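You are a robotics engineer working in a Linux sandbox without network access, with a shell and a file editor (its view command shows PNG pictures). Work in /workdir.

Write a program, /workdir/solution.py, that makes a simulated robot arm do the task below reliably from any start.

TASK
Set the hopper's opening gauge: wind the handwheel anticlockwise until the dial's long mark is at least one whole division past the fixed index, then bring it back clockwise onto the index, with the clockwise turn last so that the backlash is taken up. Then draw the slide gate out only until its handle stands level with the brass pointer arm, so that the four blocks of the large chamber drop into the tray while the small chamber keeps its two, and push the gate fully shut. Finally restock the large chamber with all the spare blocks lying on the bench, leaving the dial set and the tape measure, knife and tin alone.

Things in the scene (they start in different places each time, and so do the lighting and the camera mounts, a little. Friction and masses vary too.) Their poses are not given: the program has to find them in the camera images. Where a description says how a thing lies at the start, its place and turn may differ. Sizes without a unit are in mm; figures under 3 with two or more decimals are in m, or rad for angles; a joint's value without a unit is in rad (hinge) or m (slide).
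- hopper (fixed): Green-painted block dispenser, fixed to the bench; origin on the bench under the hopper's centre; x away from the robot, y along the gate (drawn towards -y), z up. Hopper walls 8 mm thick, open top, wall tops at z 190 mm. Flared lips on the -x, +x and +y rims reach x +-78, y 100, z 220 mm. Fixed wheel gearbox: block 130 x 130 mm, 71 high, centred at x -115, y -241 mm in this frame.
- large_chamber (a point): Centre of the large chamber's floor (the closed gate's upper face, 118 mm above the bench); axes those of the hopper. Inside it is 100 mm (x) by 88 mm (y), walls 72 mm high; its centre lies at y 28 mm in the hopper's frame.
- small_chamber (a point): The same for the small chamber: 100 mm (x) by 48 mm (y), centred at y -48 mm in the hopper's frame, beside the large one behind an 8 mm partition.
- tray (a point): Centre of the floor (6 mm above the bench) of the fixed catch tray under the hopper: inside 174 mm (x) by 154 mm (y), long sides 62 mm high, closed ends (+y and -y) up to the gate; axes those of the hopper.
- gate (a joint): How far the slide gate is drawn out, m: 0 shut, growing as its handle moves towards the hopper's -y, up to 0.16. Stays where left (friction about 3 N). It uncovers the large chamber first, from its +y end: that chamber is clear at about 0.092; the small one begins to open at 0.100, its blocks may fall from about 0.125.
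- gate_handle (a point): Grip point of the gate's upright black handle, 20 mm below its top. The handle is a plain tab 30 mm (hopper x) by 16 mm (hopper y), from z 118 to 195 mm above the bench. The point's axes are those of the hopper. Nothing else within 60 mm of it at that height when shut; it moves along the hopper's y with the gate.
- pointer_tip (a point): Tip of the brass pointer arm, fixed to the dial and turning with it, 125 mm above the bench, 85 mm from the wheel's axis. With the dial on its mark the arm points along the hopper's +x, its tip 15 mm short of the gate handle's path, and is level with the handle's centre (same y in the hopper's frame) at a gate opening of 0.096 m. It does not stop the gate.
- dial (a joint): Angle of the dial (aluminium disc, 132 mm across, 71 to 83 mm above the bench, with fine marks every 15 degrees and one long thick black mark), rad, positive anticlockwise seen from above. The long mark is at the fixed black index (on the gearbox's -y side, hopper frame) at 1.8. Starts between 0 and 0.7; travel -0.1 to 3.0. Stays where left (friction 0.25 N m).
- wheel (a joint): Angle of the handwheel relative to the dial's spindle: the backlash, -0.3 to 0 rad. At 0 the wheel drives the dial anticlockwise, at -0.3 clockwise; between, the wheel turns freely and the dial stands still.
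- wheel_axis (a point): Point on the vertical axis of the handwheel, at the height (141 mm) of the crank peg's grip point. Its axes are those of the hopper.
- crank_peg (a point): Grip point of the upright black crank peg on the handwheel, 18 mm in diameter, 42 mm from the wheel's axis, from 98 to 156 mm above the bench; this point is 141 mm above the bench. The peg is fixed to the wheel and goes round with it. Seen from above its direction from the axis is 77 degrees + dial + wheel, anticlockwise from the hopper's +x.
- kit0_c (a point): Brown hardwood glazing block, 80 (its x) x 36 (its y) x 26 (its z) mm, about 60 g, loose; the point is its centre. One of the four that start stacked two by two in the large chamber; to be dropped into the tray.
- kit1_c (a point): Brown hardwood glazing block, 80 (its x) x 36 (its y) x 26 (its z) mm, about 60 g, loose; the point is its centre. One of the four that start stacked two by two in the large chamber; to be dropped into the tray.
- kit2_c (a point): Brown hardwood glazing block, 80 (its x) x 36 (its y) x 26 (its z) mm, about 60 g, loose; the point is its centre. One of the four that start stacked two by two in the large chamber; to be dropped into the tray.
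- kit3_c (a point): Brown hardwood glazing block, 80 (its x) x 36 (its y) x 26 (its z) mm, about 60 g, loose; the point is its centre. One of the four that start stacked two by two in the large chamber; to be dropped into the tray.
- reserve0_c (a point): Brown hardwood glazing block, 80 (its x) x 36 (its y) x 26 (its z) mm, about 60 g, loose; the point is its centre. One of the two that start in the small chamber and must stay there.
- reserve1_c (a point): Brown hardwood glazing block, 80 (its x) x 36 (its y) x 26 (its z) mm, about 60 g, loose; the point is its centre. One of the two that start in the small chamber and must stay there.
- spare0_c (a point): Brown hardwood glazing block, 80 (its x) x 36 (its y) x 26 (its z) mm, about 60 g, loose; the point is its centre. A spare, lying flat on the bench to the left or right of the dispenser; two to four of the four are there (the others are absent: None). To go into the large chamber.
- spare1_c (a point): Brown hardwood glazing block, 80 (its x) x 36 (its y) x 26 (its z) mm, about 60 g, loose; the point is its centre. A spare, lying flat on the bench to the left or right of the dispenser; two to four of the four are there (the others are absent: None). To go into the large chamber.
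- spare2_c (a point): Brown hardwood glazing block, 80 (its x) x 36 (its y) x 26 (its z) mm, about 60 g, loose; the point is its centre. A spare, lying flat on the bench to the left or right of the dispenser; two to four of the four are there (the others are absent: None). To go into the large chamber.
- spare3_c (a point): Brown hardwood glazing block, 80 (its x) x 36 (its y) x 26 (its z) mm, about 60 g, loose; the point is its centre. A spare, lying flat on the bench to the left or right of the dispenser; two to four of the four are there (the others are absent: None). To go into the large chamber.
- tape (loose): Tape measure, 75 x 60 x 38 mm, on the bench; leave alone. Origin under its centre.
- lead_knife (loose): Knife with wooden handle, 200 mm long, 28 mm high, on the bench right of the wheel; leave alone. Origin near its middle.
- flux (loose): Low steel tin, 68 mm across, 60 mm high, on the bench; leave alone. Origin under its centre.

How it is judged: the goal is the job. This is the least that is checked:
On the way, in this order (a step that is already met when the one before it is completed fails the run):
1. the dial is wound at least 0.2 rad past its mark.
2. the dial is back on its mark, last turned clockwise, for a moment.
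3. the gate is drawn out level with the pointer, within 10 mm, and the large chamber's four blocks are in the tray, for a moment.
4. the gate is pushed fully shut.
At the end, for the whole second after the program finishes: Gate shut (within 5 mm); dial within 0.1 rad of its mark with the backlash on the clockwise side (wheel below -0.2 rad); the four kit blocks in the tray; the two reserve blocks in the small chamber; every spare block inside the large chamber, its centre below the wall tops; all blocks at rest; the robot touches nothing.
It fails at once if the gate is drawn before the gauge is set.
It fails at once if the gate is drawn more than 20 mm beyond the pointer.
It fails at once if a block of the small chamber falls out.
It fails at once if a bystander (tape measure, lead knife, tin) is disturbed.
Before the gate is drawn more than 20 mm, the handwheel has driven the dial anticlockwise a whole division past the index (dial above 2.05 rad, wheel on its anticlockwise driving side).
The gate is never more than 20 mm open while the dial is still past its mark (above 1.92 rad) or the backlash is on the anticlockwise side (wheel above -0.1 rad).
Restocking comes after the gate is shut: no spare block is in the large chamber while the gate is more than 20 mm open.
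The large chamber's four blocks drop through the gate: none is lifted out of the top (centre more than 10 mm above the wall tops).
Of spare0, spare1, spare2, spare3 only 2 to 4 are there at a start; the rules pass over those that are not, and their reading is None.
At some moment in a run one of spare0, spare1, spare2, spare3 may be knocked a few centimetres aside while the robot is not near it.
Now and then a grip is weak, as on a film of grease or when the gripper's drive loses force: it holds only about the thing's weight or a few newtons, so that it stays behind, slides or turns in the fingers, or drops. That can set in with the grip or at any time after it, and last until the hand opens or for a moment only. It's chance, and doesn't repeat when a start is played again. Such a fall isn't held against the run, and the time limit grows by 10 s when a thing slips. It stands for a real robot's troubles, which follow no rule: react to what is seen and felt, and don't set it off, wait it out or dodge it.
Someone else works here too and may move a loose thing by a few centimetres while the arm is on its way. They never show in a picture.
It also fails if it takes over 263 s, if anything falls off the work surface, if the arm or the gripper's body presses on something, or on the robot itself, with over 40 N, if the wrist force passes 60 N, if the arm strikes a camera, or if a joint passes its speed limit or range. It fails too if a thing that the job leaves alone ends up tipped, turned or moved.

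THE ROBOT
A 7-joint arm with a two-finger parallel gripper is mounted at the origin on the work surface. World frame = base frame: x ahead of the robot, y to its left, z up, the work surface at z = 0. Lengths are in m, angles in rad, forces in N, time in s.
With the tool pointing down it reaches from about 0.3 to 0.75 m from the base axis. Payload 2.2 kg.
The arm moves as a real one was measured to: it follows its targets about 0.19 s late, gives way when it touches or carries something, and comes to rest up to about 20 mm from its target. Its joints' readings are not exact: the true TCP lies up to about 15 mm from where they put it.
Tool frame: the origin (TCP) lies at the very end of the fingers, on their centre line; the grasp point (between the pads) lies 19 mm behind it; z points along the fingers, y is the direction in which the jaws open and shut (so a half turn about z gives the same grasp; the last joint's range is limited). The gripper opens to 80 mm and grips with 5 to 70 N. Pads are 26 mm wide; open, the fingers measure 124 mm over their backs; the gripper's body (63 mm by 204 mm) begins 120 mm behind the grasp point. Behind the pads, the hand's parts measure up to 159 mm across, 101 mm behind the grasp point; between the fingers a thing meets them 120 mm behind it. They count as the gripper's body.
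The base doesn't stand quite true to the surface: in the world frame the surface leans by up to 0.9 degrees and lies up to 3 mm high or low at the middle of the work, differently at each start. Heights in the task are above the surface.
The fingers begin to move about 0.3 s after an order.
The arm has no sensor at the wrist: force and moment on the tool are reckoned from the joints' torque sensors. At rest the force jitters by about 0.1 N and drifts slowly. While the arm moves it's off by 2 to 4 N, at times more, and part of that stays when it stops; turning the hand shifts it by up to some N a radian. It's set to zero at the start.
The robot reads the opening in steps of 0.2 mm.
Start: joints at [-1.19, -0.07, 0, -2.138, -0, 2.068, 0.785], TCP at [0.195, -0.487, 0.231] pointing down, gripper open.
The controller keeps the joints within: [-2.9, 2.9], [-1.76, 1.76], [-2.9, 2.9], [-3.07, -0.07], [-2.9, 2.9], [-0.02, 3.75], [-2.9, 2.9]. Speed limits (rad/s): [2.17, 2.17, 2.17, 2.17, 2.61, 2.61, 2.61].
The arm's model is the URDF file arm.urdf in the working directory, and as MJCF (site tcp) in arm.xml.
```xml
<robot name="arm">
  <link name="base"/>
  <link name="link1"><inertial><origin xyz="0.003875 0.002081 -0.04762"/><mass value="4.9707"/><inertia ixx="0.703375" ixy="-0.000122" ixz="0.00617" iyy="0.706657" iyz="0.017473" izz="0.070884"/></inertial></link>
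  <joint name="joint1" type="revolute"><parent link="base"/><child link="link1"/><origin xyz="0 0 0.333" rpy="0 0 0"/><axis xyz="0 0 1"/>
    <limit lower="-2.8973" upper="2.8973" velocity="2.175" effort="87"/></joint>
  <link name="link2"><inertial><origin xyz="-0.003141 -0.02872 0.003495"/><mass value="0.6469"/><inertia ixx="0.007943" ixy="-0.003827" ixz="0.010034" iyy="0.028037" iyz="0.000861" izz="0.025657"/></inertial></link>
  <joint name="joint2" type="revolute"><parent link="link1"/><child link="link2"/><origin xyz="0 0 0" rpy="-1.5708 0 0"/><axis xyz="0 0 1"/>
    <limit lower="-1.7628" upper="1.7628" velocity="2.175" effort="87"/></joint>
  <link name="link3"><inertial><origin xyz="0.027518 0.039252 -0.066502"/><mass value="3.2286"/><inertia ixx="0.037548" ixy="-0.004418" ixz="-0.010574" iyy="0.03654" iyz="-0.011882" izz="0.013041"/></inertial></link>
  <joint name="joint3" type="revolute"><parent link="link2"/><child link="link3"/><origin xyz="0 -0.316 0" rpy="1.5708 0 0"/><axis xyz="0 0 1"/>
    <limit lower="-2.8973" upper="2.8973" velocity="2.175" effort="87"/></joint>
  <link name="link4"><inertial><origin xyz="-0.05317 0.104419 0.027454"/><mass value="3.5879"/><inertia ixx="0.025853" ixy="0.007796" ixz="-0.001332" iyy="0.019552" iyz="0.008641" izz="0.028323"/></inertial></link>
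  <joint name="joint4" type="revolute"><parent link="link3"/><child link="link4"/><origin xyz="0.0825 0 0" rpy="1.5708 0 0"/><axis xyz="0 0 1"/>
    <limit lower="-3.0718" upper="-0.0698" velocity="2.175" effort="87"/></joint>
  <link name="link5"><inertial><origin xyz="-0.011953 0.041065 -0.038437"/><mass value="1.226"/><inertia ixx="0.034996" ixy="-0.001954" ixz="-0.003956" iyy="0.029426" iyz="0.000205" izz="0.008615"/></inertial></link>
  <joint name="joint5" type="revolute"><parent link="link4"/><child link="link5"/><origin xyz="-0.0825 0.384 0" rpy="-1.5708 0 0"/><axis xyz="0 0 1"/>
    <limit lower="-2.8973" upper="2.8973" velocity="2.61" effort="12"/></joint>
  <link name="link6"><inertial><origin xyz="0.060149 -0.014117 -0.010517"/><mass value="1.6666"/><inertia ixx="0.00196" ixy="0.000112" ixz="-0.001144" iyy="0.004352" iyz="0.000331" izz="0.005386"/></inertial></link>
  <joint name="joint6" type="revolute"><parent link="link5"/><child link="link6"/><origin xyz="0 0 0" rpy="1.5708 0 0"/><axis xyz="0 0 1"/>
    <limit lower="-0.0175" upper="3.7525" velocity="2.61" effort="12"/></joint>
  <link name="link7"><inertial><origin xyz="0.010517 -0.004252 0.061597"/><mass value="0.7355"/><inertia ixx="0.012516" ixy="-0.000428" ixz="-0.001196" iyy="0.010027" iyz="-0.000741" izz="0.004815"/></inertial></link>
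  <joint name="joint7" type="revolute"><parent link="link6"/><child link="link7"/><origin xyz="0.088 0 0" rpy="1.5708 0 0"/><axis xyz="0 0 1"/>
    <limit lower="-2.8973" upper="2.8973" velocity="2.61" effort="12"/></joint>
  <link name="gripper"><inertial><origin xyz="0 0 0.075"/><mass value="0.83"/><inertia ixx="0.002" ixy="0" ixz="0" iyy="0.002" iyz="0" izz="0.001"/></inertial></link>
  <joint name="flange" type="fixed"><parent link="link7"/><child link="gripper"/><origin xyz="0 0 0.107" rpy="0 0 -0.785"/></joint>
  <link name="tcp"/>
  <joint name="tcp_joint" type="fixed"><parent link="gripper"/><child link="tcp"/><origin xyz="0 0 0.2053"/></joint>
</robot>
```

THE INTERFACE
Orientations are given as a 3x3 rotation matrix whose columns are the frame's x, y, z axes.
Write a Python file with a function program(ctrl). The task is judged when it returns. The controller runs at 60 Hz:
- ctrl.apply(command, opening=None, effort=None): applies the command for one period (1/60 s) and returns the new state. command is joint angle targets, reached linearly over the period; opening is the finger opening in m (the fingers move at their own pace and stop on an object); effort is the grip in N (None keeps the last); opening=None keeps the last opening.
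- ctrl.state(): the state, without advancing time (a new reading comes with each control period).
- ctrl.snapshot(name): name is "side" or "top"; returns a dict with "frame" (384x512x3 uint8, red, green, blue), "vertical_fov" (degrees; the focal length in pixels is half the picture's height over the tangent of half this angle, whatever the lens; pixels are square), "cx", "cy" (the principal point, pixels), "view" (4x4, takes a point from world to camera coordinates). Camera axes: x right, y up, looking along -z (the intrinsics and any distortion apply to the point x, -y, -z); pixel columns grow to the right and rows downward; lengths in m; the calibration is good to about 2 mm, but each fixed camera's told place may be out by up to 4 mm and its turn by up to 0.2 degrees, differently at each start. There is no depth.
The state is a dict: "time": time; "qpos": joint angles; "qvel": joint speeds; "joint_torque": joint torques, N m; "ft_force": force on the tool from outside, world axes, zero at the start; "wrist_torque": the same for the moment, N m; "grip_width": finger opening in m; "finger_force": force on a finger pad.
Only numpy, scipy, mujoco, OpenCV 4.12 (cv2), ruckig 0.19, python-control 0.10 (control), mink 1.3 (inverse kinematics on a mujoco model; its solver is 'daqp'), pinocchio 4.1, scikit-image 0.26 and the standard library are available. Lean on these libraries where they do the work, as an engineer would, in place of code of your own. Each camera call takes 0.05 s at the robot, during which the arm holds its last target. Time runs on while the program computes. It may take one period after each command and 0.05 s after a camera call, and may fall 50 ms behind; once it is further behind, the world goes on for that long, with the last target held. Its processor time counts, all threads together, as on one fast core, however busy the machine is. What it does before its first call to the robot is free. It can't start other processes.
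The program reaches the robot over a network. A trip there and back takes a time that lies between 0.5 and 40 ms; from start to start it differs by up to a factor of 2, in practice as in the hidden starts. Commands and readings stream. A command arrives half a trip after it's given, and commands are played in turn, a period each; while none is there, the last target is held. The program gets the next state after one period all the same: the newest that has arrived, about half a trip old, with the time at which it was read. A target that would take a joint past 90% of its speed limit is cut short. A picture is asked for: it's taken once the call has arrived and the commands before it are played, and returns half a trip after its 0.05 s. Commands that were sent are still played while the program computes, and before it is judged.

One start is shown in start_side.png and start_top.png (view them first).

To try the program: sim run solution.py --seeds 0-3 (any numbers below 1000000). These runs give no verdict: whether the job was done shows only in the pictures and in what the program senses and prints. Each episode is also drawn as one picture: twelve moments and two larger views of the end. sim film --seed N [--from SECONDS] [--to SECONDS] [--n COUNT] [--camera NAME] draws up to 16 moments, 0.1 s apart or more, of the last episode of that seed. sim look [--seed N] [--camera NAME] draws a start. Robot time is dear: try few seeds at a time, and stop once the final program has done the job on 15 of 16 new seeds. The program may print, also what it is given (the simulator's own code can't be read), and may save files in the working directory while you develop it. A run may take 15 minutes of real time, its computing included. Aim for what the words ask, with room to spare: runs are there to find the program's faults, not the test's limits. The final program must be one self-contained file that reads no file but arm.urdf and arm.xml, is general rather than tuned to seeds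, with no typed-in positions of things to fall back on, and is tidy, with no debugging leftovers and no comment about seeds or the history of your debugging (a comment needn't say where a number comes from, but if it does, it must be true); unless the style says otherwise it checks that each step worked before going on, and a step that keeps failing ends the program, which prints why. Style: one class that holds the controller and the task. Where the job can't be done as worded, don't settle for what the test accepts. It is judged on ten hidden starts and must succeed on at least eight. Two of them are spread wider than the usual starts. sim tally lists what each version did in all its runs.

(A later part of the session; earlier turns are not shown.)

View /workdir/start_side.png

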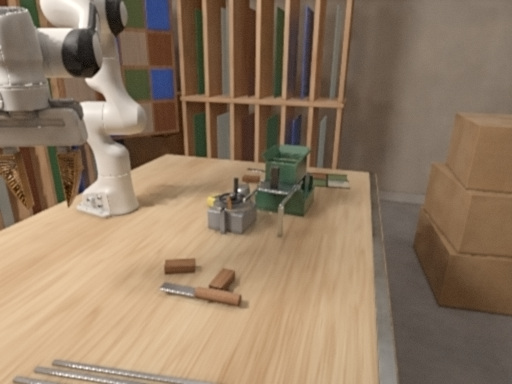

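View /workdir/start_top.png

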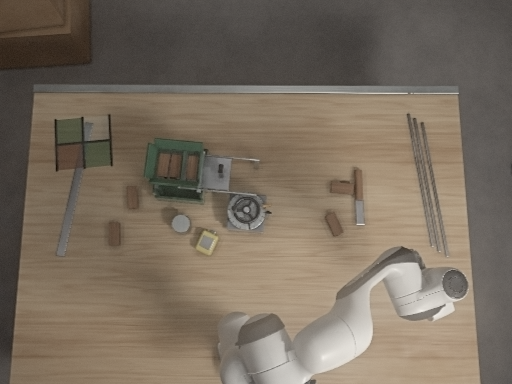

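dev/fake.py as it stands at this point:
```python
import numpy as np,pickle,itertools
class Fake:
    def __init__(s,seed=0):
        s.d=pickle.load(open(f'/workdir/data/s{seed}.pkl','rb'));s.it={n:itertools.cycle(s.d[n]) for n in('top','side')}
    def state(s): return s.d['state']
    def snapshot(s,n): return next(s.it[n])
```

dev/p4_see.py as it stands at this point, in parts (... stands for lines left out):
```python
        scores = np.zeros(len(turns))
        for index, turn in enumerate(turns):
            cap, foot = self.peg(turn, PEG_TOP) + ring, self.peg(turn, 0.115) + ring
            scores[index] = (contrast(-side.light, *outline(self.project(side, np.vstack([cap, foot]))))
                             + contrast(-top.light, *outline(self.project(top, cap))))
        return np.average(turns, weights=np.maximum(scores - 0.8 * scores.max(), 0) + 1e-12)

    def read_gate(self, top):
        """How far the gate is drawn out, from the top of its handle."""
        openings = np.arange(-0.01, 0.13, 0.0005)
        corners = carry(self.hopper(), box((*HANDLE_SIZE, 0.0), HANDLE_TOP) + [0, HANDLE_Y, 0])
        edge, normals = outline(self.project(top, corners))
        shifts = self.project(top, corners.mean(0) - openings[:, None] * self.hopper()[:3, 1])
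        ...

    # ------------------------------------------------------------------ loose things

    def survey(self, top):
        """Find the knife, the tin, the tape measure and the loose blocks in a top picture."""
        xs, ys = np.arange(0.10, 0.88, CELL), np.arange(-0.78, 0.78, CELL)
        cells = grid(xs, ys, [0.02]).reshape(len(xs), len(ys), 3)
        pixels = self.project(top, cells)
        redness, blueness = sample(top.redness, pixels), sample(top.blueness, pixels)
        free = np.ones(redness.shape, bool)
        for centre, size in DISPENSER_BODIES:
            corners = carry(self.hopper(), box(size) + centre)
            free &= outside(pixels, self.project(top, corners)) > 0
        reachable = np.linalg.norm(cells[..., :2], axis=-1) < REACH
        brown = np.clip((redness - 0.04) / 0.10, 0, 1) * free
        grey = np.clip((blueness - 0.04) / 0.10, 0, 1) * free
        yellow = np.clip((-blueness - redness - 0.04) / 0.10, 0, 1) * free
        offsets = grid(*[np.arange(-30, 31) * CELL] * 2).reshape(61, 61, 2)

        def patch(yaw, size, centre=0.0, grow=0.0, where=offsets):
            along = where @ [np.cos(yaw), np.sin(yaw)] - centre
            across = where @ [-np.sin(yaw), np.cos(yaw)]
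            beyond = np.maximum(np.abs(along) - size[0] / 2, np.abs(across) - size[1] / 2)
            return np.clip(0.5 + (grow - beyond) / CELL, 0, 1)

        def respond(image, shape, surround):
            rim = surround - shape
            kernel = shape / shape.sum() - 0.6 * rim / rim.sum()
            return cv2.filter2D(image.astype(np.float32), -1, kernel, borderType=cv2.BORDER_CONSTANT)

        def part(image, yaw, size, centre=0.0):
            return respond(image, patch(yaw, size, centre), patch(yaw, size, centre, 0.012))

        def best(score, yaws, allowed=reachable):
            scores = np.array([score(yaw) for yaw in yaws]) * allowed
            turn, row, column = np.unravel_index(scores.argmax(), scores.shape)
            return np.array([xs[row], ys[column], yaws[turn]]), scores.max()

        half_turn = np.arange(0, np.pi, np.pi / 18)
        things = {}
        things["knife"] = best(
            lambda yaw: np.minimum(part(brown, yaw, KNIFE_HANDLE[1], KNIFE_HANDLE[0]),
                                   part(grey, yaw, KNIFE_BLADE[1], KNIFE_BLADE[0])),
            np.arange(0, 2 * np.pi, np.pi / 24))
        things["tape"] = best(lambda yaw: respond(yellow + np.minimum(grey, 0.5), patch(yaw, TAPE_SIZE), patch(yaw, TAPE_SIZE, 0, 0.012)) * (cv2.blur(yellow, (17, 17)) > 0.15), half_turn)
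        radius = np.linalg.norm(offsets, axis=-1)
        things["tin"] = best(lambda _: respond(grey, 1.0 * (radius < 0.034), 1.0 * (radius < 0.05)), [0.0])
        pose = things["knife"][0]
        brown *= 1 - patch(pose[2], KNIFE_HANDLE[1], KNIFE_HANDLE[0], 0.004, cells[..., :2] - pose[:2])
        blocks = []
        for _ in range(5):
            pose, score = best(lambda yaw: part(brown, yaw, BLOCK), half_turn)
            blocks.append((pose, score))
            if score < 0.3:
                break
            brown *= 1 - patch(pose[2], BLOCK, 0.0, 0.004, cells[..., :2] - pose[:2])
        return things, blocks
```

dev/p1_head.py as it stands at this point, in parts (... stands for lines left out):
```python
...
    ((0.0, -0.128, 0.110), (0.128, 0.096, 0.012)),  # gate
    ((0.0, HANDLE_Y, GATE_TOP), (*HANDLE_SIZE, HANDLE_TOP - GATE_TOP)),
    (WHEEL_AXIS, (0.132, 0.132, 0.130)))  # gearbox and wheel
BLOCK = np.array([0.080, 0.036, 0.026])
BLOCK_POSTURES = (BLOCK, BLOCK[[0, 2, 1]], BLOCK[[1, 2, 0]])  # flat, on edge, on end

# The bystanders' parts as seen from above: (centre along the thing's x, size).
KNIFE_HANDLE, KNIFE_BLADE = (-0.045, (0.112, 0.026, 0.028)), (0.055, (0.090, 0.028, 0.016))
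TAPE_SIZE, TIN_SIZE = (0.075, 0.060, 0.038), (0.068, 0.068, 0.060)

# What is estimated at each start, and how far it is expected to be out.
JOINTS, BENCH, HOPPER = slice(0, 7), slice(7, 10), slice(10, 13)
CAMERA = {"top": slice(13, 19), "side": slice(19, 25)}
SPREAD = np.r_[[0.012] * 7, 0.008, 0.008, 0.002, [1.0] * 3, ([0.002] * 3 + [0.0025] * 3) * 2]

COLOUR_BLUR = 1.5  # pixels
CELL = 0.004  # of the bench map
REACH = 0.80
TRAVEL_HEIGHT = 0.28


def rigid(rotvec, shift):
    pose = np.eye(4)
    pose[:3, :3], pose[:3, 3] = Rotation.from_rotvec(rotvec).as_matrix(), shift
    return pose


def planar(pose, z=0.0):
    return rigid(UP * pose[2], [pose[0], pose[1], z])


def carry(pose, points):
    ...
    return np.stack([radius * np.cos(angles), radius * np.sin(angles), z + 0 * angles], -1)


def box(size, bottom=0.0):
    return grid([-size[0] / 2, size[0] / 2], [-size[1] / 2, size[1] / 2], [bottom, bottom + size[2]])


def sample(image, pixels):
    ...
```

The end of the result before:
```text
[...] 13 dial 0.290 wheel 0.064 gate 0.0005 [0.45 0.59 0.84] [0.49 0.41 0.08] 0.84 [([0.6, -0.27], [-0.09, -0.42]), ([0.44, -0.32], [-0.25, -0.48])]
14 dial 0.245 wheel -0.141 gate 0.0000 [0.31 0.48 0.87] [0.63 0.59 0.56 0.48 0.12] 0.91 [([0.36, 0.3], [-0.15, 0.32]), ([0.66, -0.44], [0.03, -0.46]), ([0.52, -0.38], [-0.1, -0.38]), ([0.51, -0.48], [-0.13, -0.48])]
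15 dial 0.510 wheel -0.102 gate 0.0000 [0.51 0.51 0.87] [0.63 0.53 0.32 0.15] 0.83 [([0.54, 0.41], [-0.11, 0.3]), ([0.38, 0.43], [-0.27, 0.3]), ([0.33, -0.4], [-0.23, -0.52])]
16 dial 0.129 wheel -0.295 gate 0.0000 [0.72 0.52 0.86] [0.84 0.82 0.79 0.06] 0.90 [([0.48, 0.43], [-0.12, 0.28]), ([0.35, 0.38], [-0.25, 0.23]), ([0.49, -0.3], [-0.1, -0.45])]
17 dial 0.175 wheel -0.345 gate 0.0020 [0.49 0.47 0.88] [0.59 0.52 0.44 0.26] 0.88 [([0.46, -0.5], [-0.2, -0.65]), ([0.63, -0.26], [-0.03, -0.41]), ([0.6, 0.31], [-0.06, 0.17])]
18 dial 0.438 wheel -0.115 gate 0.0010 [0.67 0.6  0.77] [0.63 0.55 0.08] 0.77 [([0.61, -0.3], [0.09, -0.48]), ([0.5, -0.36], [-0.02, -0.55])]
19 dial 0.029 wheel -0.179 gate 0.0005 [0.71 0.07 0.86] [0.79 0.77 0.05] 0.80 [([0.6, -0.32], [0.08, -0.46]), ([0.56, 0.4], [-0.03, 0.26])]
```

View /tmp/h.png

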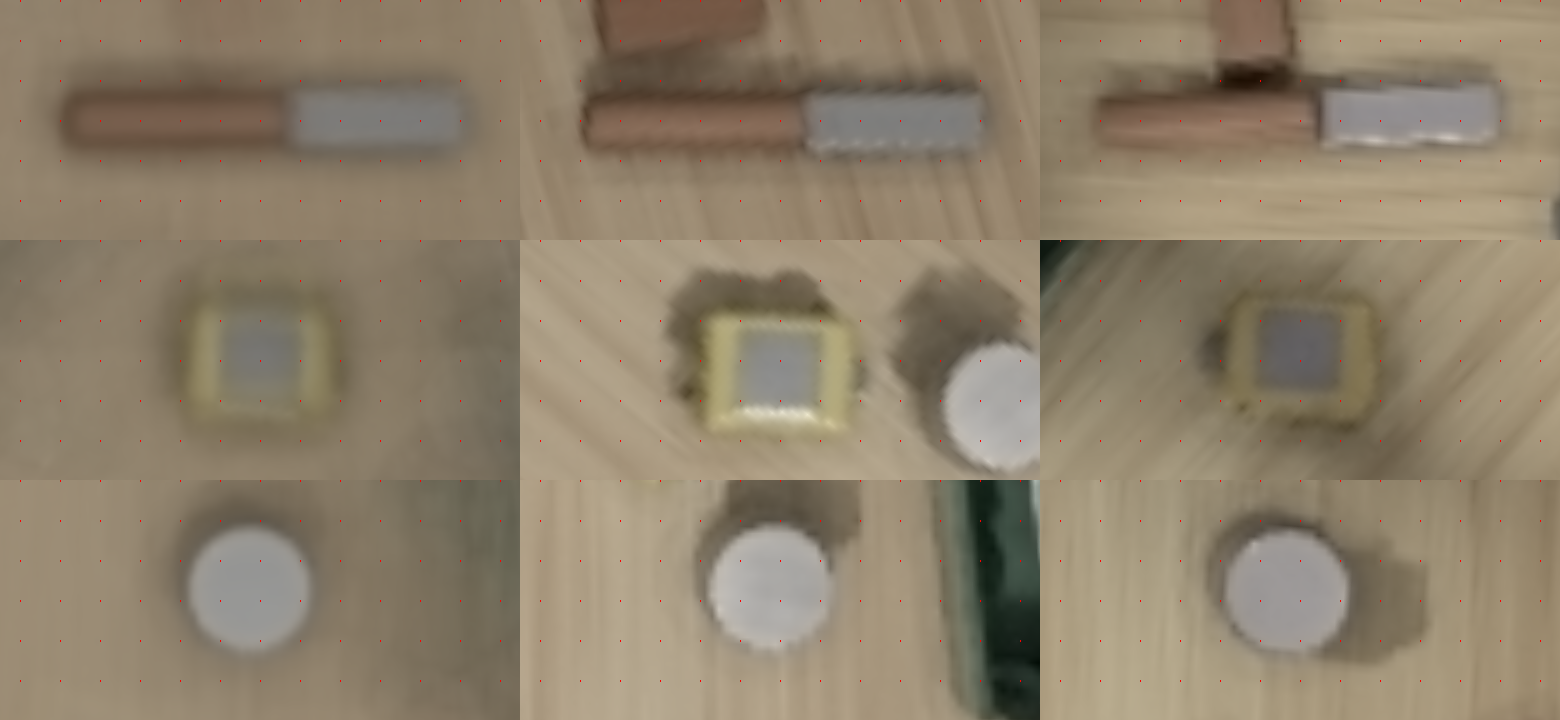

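```bash
cd /workdir; python - <<'E'
s=open('dev/p1_head.py').read()
a=s.index("DISPENSER_BODIES");b=s.index("BLOCK = np.array(")
s=s[:a]+'''CHAMBER_WIDTH = 0.088
DISPENSER_BODIES = (  # boxes that enclose it: (middle of the underside, size)
    ((0.0, 0.0, 0.0), (0.186, 0.170, 0.062)),  # tray
    ((0.0, 0.0, 0.062), (0.186, 0.170, 0.060)),  # tray ends
    ((0.0, 0.0, GATE_TOP), (0.116, 0.160, WALL_TOP - GATE_TOP)),  # walls
    ((0.0, 0.010, WALL_TOP), (0.156, 0.180, LIP_TOP - WALL_TOP)),  # lips
    ((0.0, -0.128, 0.110), (0.128, 0.096, 0.012)),  # gate
    ((0.0, HANDLE_Y, GATE_TOP), (*HANDLE_SIZE, HANDLE_TOP - GATE_TOP)),  # handle
    ((0.062, -0.225, 0.110), (0.010, 0.100, 0.014)),  # rails
    ((-0.062, -0.225, 0.110), (0.010, 0.100, 0.014)),
    ((0.062, -0.257, 0.0), (0.016, 0.020, 0.120)),  # rail post
    (WHEEL_AXIS, (0.132, 0.132, 0.105)),  # gearbox, dial and wheel
    (WHEEL_AXIS + (0.0, -0.076, 0.0), (0.024, 0.024, 0.090)),  # index
    (WHEEL_AXIS + (-0.040, 0.012, 0.098), (0.024, 0.024, 0.058)))  # crank peg, once set

'''+s[b:]
a=s.index("# The bystanders'");b=s.index("# What is estimated")
s=s[:a]+'''# The bystanders' parts: (colour, middle of the underside, size).
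BYSTANDERS = {
    "knife": (("brown", (-0.043, 0.0, 0.0), (0.112, 0.027, 0.028)),
              ("grey", (0.057, 0.0, 0.006), (0.088, 0.030, 0.014))),
    "tin": (("grey", (0.0, 0.0, 0.0), (0.064, 0.064, 0.060)),),
    "tape": (("yellow", (-0.029, 0.0, 0.0), (0.017, 0.060, 0.038)),
             ("grey", (0.0, 0.0, 0.036), (0.038, 0.038, 0.002)),
             ("yellow", (0.029, 0.0, 0.0), (0.017, 0.060, 0.038)))}

'''+s[b:]
a=s.index("COLOUR_BLUR =");b=s.index("def rigid")
s=s[:a]+'''COLOUR_BLUR = 1.5  # pixels

# Arm postures in which the top camera sees the fingers, well above everything on the bench.
SHOW_POSTURES = np.array([
    [-0.52, 0.08, 0.0, -2.09, -1.00, 1.53, 0.19], [-0.64, 0.31, 0.0, -2.09, -0.13, 3.45, 1.11],
    [-0.52, 0.34, 0.0, -1.62, 0.81, 1.98, 1.80], [-0.02, 0.28, 0.0, -1.54, -0.69, 1.83, -0.13],
    [0.60, 0.11, 0.0, -2.21, 0.70, 3.31, 0.08], [1.30, -0.04, 0.0, -1.99, -0.59, 1.89, -0.20]])
PARK_POSTURE = np.array([1.3, -0.2, 0.0, -2.17, 0.0, 1.97, 0.785])  # on the left, out of the picture
LEFT, RIGHT = 1, -1
REACH = 0.80
TRAVEL_HEIGHT = 0.265
ROOM = 0.0045  # least planned distance between the hand and anything it must not touch


'''+s[b:]
s=s.replace('''def box(size, bottom=0.0):
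    return grid([-size[0] / 2, size[0] / 2], [-size[1] / 2, size[1] / 2], [bottom, bottom + size[2]])
''','''def box(base, size):
    """Corners of an upright box; `base` is the middle of its underside. The top's come last."""
    return base + grid([0.0, 1.0], [-0.5, 0.5], [-0.5, 0.5])[:, [1, 2, 0]] * size
''')
s+='''

def coverage(pixels, corners):
    """How much of each pixel a convex shape covers in the blurred colour picture."""
    starts, _, normals = hull_edges(corners)
    return ndtr(((starts * normals).sum(1) - pixels @ normals.T) / COLOUR_BLUR).min(-1)


def hand_points(opening):
    """Points on the outside of the fingers, the gripper's body and the wrist, in the tool frame."""
    depths = np.r_[np.arange(0.0, 0.04, 0.004), np.arange(0.04, 0.121, 0.02)]
    backs = opening / 2 + np.interp(depths, FINGER_DEPTH, FINGER_THICKNESS)
    fingers = [(x, side * y, -depth) for depth, y in zip(depths, backs) for side in (-1, 1)
               for x in (-PAD_WIDTH / 2, 0.0, PAD_WIDTH / 2)]
    body = grid([-0.032, 0.032], np.linspace(-0.104, 0.104, 9), [-0.139, -0.175, -0.205])
    angles = np.linspace(0, 2 * np.pi, 12, endpoint=False)
    wrist = [circle(radius, -depth, angles) for radius, depth in ((0.06, 0.21), (0.09, 0.23), (0.14, 0.33))]
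    return np.vstack([fingers, body, *wrist])


def clearance(points, obstacles):
    """Least distance from points (..., n, 3) to obstacles, each a column that stands on the bench."""
    least = np.full(points.shape[:-2], np.inf)
    for (x, y, yaw), (length, width), top, rounding in obstacles:
        dx, dy = points[..., 0] - x, points[..., 1] - y
        along = np.abs(dx * np.cos(yaw) + dy * np.sin(yaw)) - length / 2 + rounding
        across = np.abs(dy * np.cos(yaw) - dx * np.sin(yaw)) - width / 2 + rounding
        beside = (np.hypot(np.maximum(along, 0), np.maximum(across, 0))
                  + np.minimum(np.maximum(along, across), 0) - rounding)
        least = np.minimum(least, np.maximum(beside, points[..., 2] - top).min(-1))
    return least
'''
open('dev/p1_head.py','w').write(s)
s=open('dev/p4_see.py').read()
s=s.replace("box((*HANDLE_SIZE, 0.0), HANDLE_TOP) + [0, HANDLE_Y, 0])","box((0, HANDLE_Y, HANDLE_TOP), (*HANDLE_SIZE, 0)))")
a=s.index("    def survey(")
s=s[:a]+'''    def survey(self, top):
        """Find the bystanders and the blocks that lie on the bench."""
        pixels = grid(*map(np.arange, top.light.shape))[:, ::-1]
        places = grid(np.arange(0.2, REACH, 0.005), np.arange(-REACH, REACH, 0.005), [0.02])
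        places = places[np.linalg.norm(places, axis=1) < REACH]
        hidden = np.zeros(top.light.shape, np.uint8)
        for base, size in DISPENSER_BODIES:
            corners = self.project(top, carry(self.hopper(), box(base, size)))
            cv2.fillConvexPoly(hidden, cv2.convexHull(corners.round().astype(np.int32)), 1)
        top.visible = 1.0 - cv2.dilate(hidden, np.ones((3, 3))).astype(np.float32)

        def stands_out(image):
            """A colour map less the bench's own tint, which changes from lamp to lamp."""
            levels = np.clip(128 + 600 * image, 0, 255).astype(np.uint8)
            return image - (cv2.medianBlur(levels, 61).astype(np.float32) - 127.5) / 600

        redness, blueness = stands_out(top.redness), stands_out(top.blueness)
        strengths = {"brown": redness, "grey": blueness, "yellow": -blueness - 1.5 * redness}
        colours = {}
        for name, strength in strengths.items():
            values = sample(strength * top.visible, self.project(top, places))
            full = max(np.sort(values)[-40], 0.07)
            colours[name] = np.clip(strength / full / 0.5 - 0.4, 0, 1) * top.visible

        self.things = []
        for name, parts in BYSTANDERS.items():
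            yaws = [0.0] if name == "tin" else np.arange(0, 2 * np.pi, np.pi / 24)
            pose, score = self.match(top, colours, parts, places, yaws)
            if score < 0.2:
                raise RuntimeError(f"the {name} is not to be seen")
            self.things.append(SimpleNamespace(name=name, pose=pose, parts=parts, score=score))
            self.blot(top, colours, self.things[-1])
        while len(self.things) < len(BYSTANDERS) + 4:
            options = [(*self.match(top, colours, [("brown", (0, 0, 0), size)], places, np.arange(0, np.pi, np.pi / 18)), size)
                       for size in BLOCK_POSTURES[:1]]
            pose, score, size = max(options, key=lambda option: option[1])
            self.last = score
            if score < 0.3:
                break
            self.things.append(SimpleNamespace(name="block", pose=pose, parts=[("brown", (0, 0, 0), size)], score=score))
            self.blot(top, colours, self.things[-1])
        for thing in self.things:
            if thing.name == "knife":
                thing.pose, _ = self.refine(top, thing, thing.parts)
            elif thing.name == "block":
                options = [[("brown", (0, 0, 0), size)] for size in BLOCK_POSTURES]
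                fits = [(*self.refine(top, thing, parts), parts) for parts in options]
                thing.costs = [f[1] for f in fits]
                thing.pose, _, thing.parts = min(fits, key=lambda fit: fit[1])

    def match(self, top, colours, parts, places, yaws):
        """The pose at which a thing's parts best cover their colours, and a score up to 1."""
        pixels = self.project(top, places)
        likely = sum(sample(colours[colour], pixels) for colour, _, _ in parts) > 0.4
        places = places[likely] * [1, 1, 0]
        if not len(places):
            return np.zeros(3), 0.0
        unit = grid(np.linspace(-0.42, 0.42, 7), [-0.3, 0.0, 0.3], [0.0])
        border = np.vstack([grid(np.linspace(-0.5, 0.5, 5), [-0.5, 0.5], [0.0]), grid([-0.5, 0.5], [-0.2, 0.2], [0.0])])
        origins = self.project(top, places + UP * 0.7 * parts[0][2][2])
        scale = (self.project(top, places.mean(0) + 0.01 * np.eye(3)[:2]) - self.project(top, places.mean(0))) / 0.01
        scores = np.ones((len(yaws), len(places)))
        for row, yaw in zip(scores, yaws):
            for colour, base, size in parts:
                inner, outer = (origins[:, None] + carry(planar([0, 0, yaw]), base + points)[:, :2] @ scale
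                                for points in (unit * size, border * (np.array(size) + 0.018)))
                seen = np.maximum(sample(top.visible, inner).mean(1), 0.5)
                score = sample(colours[colour], inner).mean(1) / seen - 0.7 * sample(colours[colour], outer).mean(1)
                np.minimum(row, score, out=row)
        turn, place = np.unravel_index(scores.argmax(), scores.shape)
        return np.array([*places[place, :2], yaws[turn]]), scores.max()

    def blot(self, top, colours, thing):
        """Take a thing that was found out of the colour maps."""
        for colour, base, size in thing.parts:
            corners = self.project(top, carry(planar(thing.pose), box(base, np.add(size, (0.004, 0.004, 0)))))
            cv2.fillConvexPoly(colours[colour], cv2.convexHull(corners.round().astype(np.int32)), 0)

    def refine(self, top, thing, parts):
        """Fit a drawing of the thing and its neighbours to the picture: its pose and the misfit."""
        def drawing(pose, parts, pixels):
            shapes = [self.project(top, carry(planar(pose), box(base, size))) for _, base, size in parts]
            return [0.55 * coverage(pixels, corners) + 0.45 * coverage(pixels, corners[4:]) for corners in shapes]

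        corners = np.vstack([box(base, size) for _, base, size in thing.parts])
        corners = self.project(top, carry(planar(thing.pose), corners))
        low, high = corners.min(0).astype(int) - 6, corners.max(0).astype(int) + 7
        pixels = grid(np.arange(low[0], high[0]), np.arange(low[1], high[1])).astype(float)
        pixels = pixels[(outside(pixels, corners) < 5) & (sample(cv2.erode(top.visible, np.ones((3, 3))), pixels) > 0.5)]
        seen = sample(top.red, pixels)
        rest = [np.ones(len(pixels))]
        for other in self.things:
            if other is not thing and np.linalg.norm(other.pose[:2] - thing.pose[:2]) < 0.17:
                rest += [layer for layer in drawing(other.pose, other.parts, pixels) if layer.max() > 0.1]

        def misfit(change):
            layers = np.column_stack(drawing(thing.pose + change * [0.01, 0.01, 0.2], parts, pixels) + rest)
            return np.r_[layers @ np.linalg.lstsq(layers, seen, rcond=None)[0] - seen, 0.01 * change]

        fit = least_squares(misfit, np.zeros(3), ftol=1e-3, max_nfev=10)
        return thing.pose + fit.x * [0.01, 0.01, 0.2], fit.cost

    def blocks(self):
        return [thing for thing in self.things if thing.name == "block"]

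    def obstacles(self, but=None):
        """Everything on the bench except `but`, as (planar pose, extent, height, corner radius)."""
        def column(pose, base, size, rounding=0.0):
            return (*carry(planar(pose), base)[:2], pose[2]), size[:2], base[2] + size[2], rounding

        columns = [column(self.estimate[HOPPER], base, size) for base, size in DISPENSER_BODIES]
        for thing in self.things:
            if thing.name == "tin":
                columns.append(column(thing.pose, (0, 0, 0), (0.078, 0.078, 0.062), 0.039))
            elif thing.name == "tape":
                columns.append(column(thing.pose, (0, 0, 0), (0.098, 0.074, 0.040), 0.008))
            elif thing is not but:
                columns += [column(thing.pose, base, size) for _, base, size in thing.parts]
        return columns
'''
s=s.replace("        pixels = grid(*map(np.arange, top.light.shape))[:, ::-1]\n","")
s=s.replace("""            scores[index] = (contrast(-side.light, *outline(self.project(side, np.vstack([cap, foot]))))
                             + contrast(-top.light, *outline(self.project(top, cap))))""","""            scores[index] = (contrast(-side.light, *outline(self.project(side, np.vstack([cap, foot]))))
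                             + contrast(-top.light, *outline(self.project(top, cap))))""")
open('dev/p4_see.py','w').write(s)
E
cat dev/p[1-4]_*.py > dev/core.py; cat > dev/surv.py <<'E'
import sys,time,pickle;sys.path.insert(0,'dev')
from core import *;from fake import Fake
np.set_printoptions(precision=2,suppress=True,linewidth=200)
T=[]
for sd in range(int(sys.argv[1]),int(sys.argv[2])):
    F=Fake(sd);j=HopperJob(F);top=j.shoot('top',2);j.find_hopper(top);j.sight_dispenser(top);j.refit()
    t=time.time();j.survey(top)
    print(sd,'%.2f'%(time.time()-t),np.array([v.score for v in j.things]),round(j.last,2),[np.array(b.costs)/b.costs[0] for b in j.blocks()],np.array([b.costs[0] for b in j.blocks()])*100)
    k=2.5;c=j.project(top,[.5,0,0]);A=np.array([[k,0,420-k*c[0]],[0,k,170-k*c[1]]])
    im=cv2.warpAffine(F.snapshot('top')['frame'][...,::-1].copy(),A,(840,340),flags=cv2.INTER_CUBIC)
    for th in j.things:
        for _,b,z in th.parts:
            u=j.project(top,carry(planar(th.pose),box(b,z)))@A[:,:2].T+A[:,2];cv2.polylines(im,[cv2.convexHull((u*16).round().astype('int32'))],True,(0,0,255) if th.name=='block' else (255,0,0),1,cv2.LINE_AA,4)
    cv2.putText(im,str(sd),(5,20),0,.7,(255,255,255));T.append(im)
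for n in range(0,len(T),10): cv2.imwrite('/tmp/h%d.png'%(n//10),np.vstack([np.hstack(T[n+i*2:n+i*2+2]) for i in range(5)]))
E
python dev/surv.py 0 20
```

View /tmp/h0.png

View /tmp/h1.png

```text
0 0.35 [0.9  0.88 0.8  0.97 0.93] 0.26 [array([1.  , 2.47, 9.64]), array([1.  , 2.38, 7.92])] [2.87 2.72]
1 0.48 [0.87 0.91 0.79 0.99 0.99 0.98 0.97] 0.97 [array([ 1.  ,  2.36, 19.59]), array([ 1.  ,  1.99, 11.83]), array([1.  , 2.2 , 8.52]), array([ 1.  ,  3.18, 12.5 ])] [2.74 4.76 3.09 2.39]
2 0.50 [0.89 0.89 0.81 0.98 0.99 0.55 0.32] 0.32 [array([ 1.  ,  3.24, 10.97]), array([1.  , 2.02, 8.41]), array([1.  , 0.97, 1.27]), array([1.  , 1.45, 2.05])] [ 2.25  3.28  0.14 11.6 ]
3 0.53 [0.9  0.88 0.79 0.96 0.95 0.93 0.53] 0.53 [array([1.  , 2.62, 8.85]), array([1.  , 2.6 , 7.08]), array([1.  , 2.47, 8.69]), array([1.  , 1.52, 2.26])] [ 1.37  1.4   2.55 17.19]
4 0.47 [0.83 0.9  0.78 0.99 0.96 0.94 0.86] 0.86 [array([ 1.  ,  2.68, 11.63]), array([1.  , 3.11, 8.51]), array([1.  , 1.89, 8.28]), array([1.  , 1.33, 5.37])] [4.61 4.72 3.76 3.32]
5 0.47 [0.9  0.87 0.82 0.98 0.91 0.76 0.53] 0.53 [array([ 1.  ,  3.29, 15.13]), array([1.  , 2.82, 5.25]), array([1.  , 1.23, 1.74]), array([1.  , 0.99, 0.98])] [1.02 2.3  0.13 0.08]
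6 0.45 [0.96 0.87 0.82 0.97 0.96 0.95 0.89] 0.89 [array([1.  , 2.63, 6.87]), array([1.  , 3.01, 9.  ]), array([1.  , 1.46, 5.03]), array([1.  , 0.94, 2.3 ])] [1.22 1.73 3.11 0.23]
7 0.51 [0.82 0.9  0.72 0.97 0.96 0.88 0.67] 0.67 [array([1.  , 1.97, 6.1 ]), array([1.  , 1.8 , 7.75]), array([1.  , 1.13, 1.76]), array([1.  , 1.38, 2.17])] [ 2.61  0.63  0.11 30.17]
8 0.43 [0.94 0.85 0.81 0.96 0.88 0.85 0.63] 0.63 [array([1.  , 2.7 , 5.84]), array([1.  , 1.21, 1.37]), array([1.  , 1.9 , 8.08]), array([1.  , 1.31, 1.34])] [2.17 0.2  1.79 0.36]
9 0.45 [0.95 0.88 0.75 0.97 0.97 0.96] 0.08 [array([1.  , 2.76, 7.33]), array([ 1.  ,  2.63, 12.29]), array([1.  , 2.53, 5.41])] [2.32 1.77 3.36]
10 0.40 [0.95 0.86 0.78 0.97 0.97 0.94] 0.17 [array([ 1.  ,  2.42, 10.57]), array([ 1.  ,  3.13, 20.75]), array([1.  , 2.77, 9.13])] [1.68 1.29 2.33]
11 0.36 [0.88 0.88 0.81 0.98 0.96] 0.19 [array([ 1.  ,  2.95, 11.38]), array([ 1.  ,  3.42, 18.08])] [1.8  1.81]
12 0.37 [0.82 0.92 0.88 0.98 0.91 0.8 ] 0.0 [array([ 1.  ,  2.65, 15.85]), array([ 1.  ,  3.07, 16.07]), array([ 1.  ,  3.52, 13.01])] [1.38 1.49 2.  ]
13 0.48 [0.88 0.92 0.78 0.98 0.96 0.92 0.72] 0.72 [array([ 1.  ,  3.4 , 15.59]), array([1.  , 2.17, 7.55]), array([1.  , 0.98, 1.11]), array([1.  , 1.14, 1.46])] [ 0.87  1.18  0.24 22.6 ]
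14 0.41 [0.28 0.94 0.83 0.98 0.98 0.98 0.96] 0.96 [array([1.  , 2.98, 8.41]), array([1.  , 2.46, 7.44]), array([ 1.  ,  3.37, 10.91]), array([1.  , 3.04, 8.68])] [2.21 2.03 1.35 1.7 ]
15 0.45 [0.98 0.92 0.83 0.99 0.96 0.95 0.72] 0.72 [array([1.  , 2.22, 9.89]), array([1.  , 2.55, 7.06]), array([1.  , 2.33, 6.52]), array([1.  , 1.86, 4.23])] [1.56 1.46 1.78 2.63]
16 0.39 [0.89 0.89 0.77 0.97 0.96 0.96] 0.1 [array([ 1.  ,  3.62, 12.48]), array([ 1.  ,  4.13, 18.55]), array([ 1.  ,  3.9 , 19.62])] [2.27 2.27 2.09]
17 0.43 [0.93 0.92 0.79 0.97 0.97 0.96 0.85] 0.85 [array([ 1.  ,  2.4 , 13.36]), array([1.  , 1.87, 5.21]), array([1.  , 1.83, 8.12]), array([ 1.  ,  1.98, 10.26])] [1.18 1.73 1.3  1.25]
18 0.45 [0.98 0.89 0.76 0.97 0.92 0.89 0.65] 0.65 [array([1.  , 1.99, 6.11]), array([1.  , 2.2 , 6.55]), array([1.  , 1.01, 2.26]), array([1.  , 1.  , 1.14])] [1.21 1.87 0.13 0.11]
19 0.38 [0.92 0.9  0.63 0.97 0.97] 0.24 [array([ 1.  ,  3.09, 11.15]), array([1.  , 2.03, 7.08])] [1.9  1.24]
```

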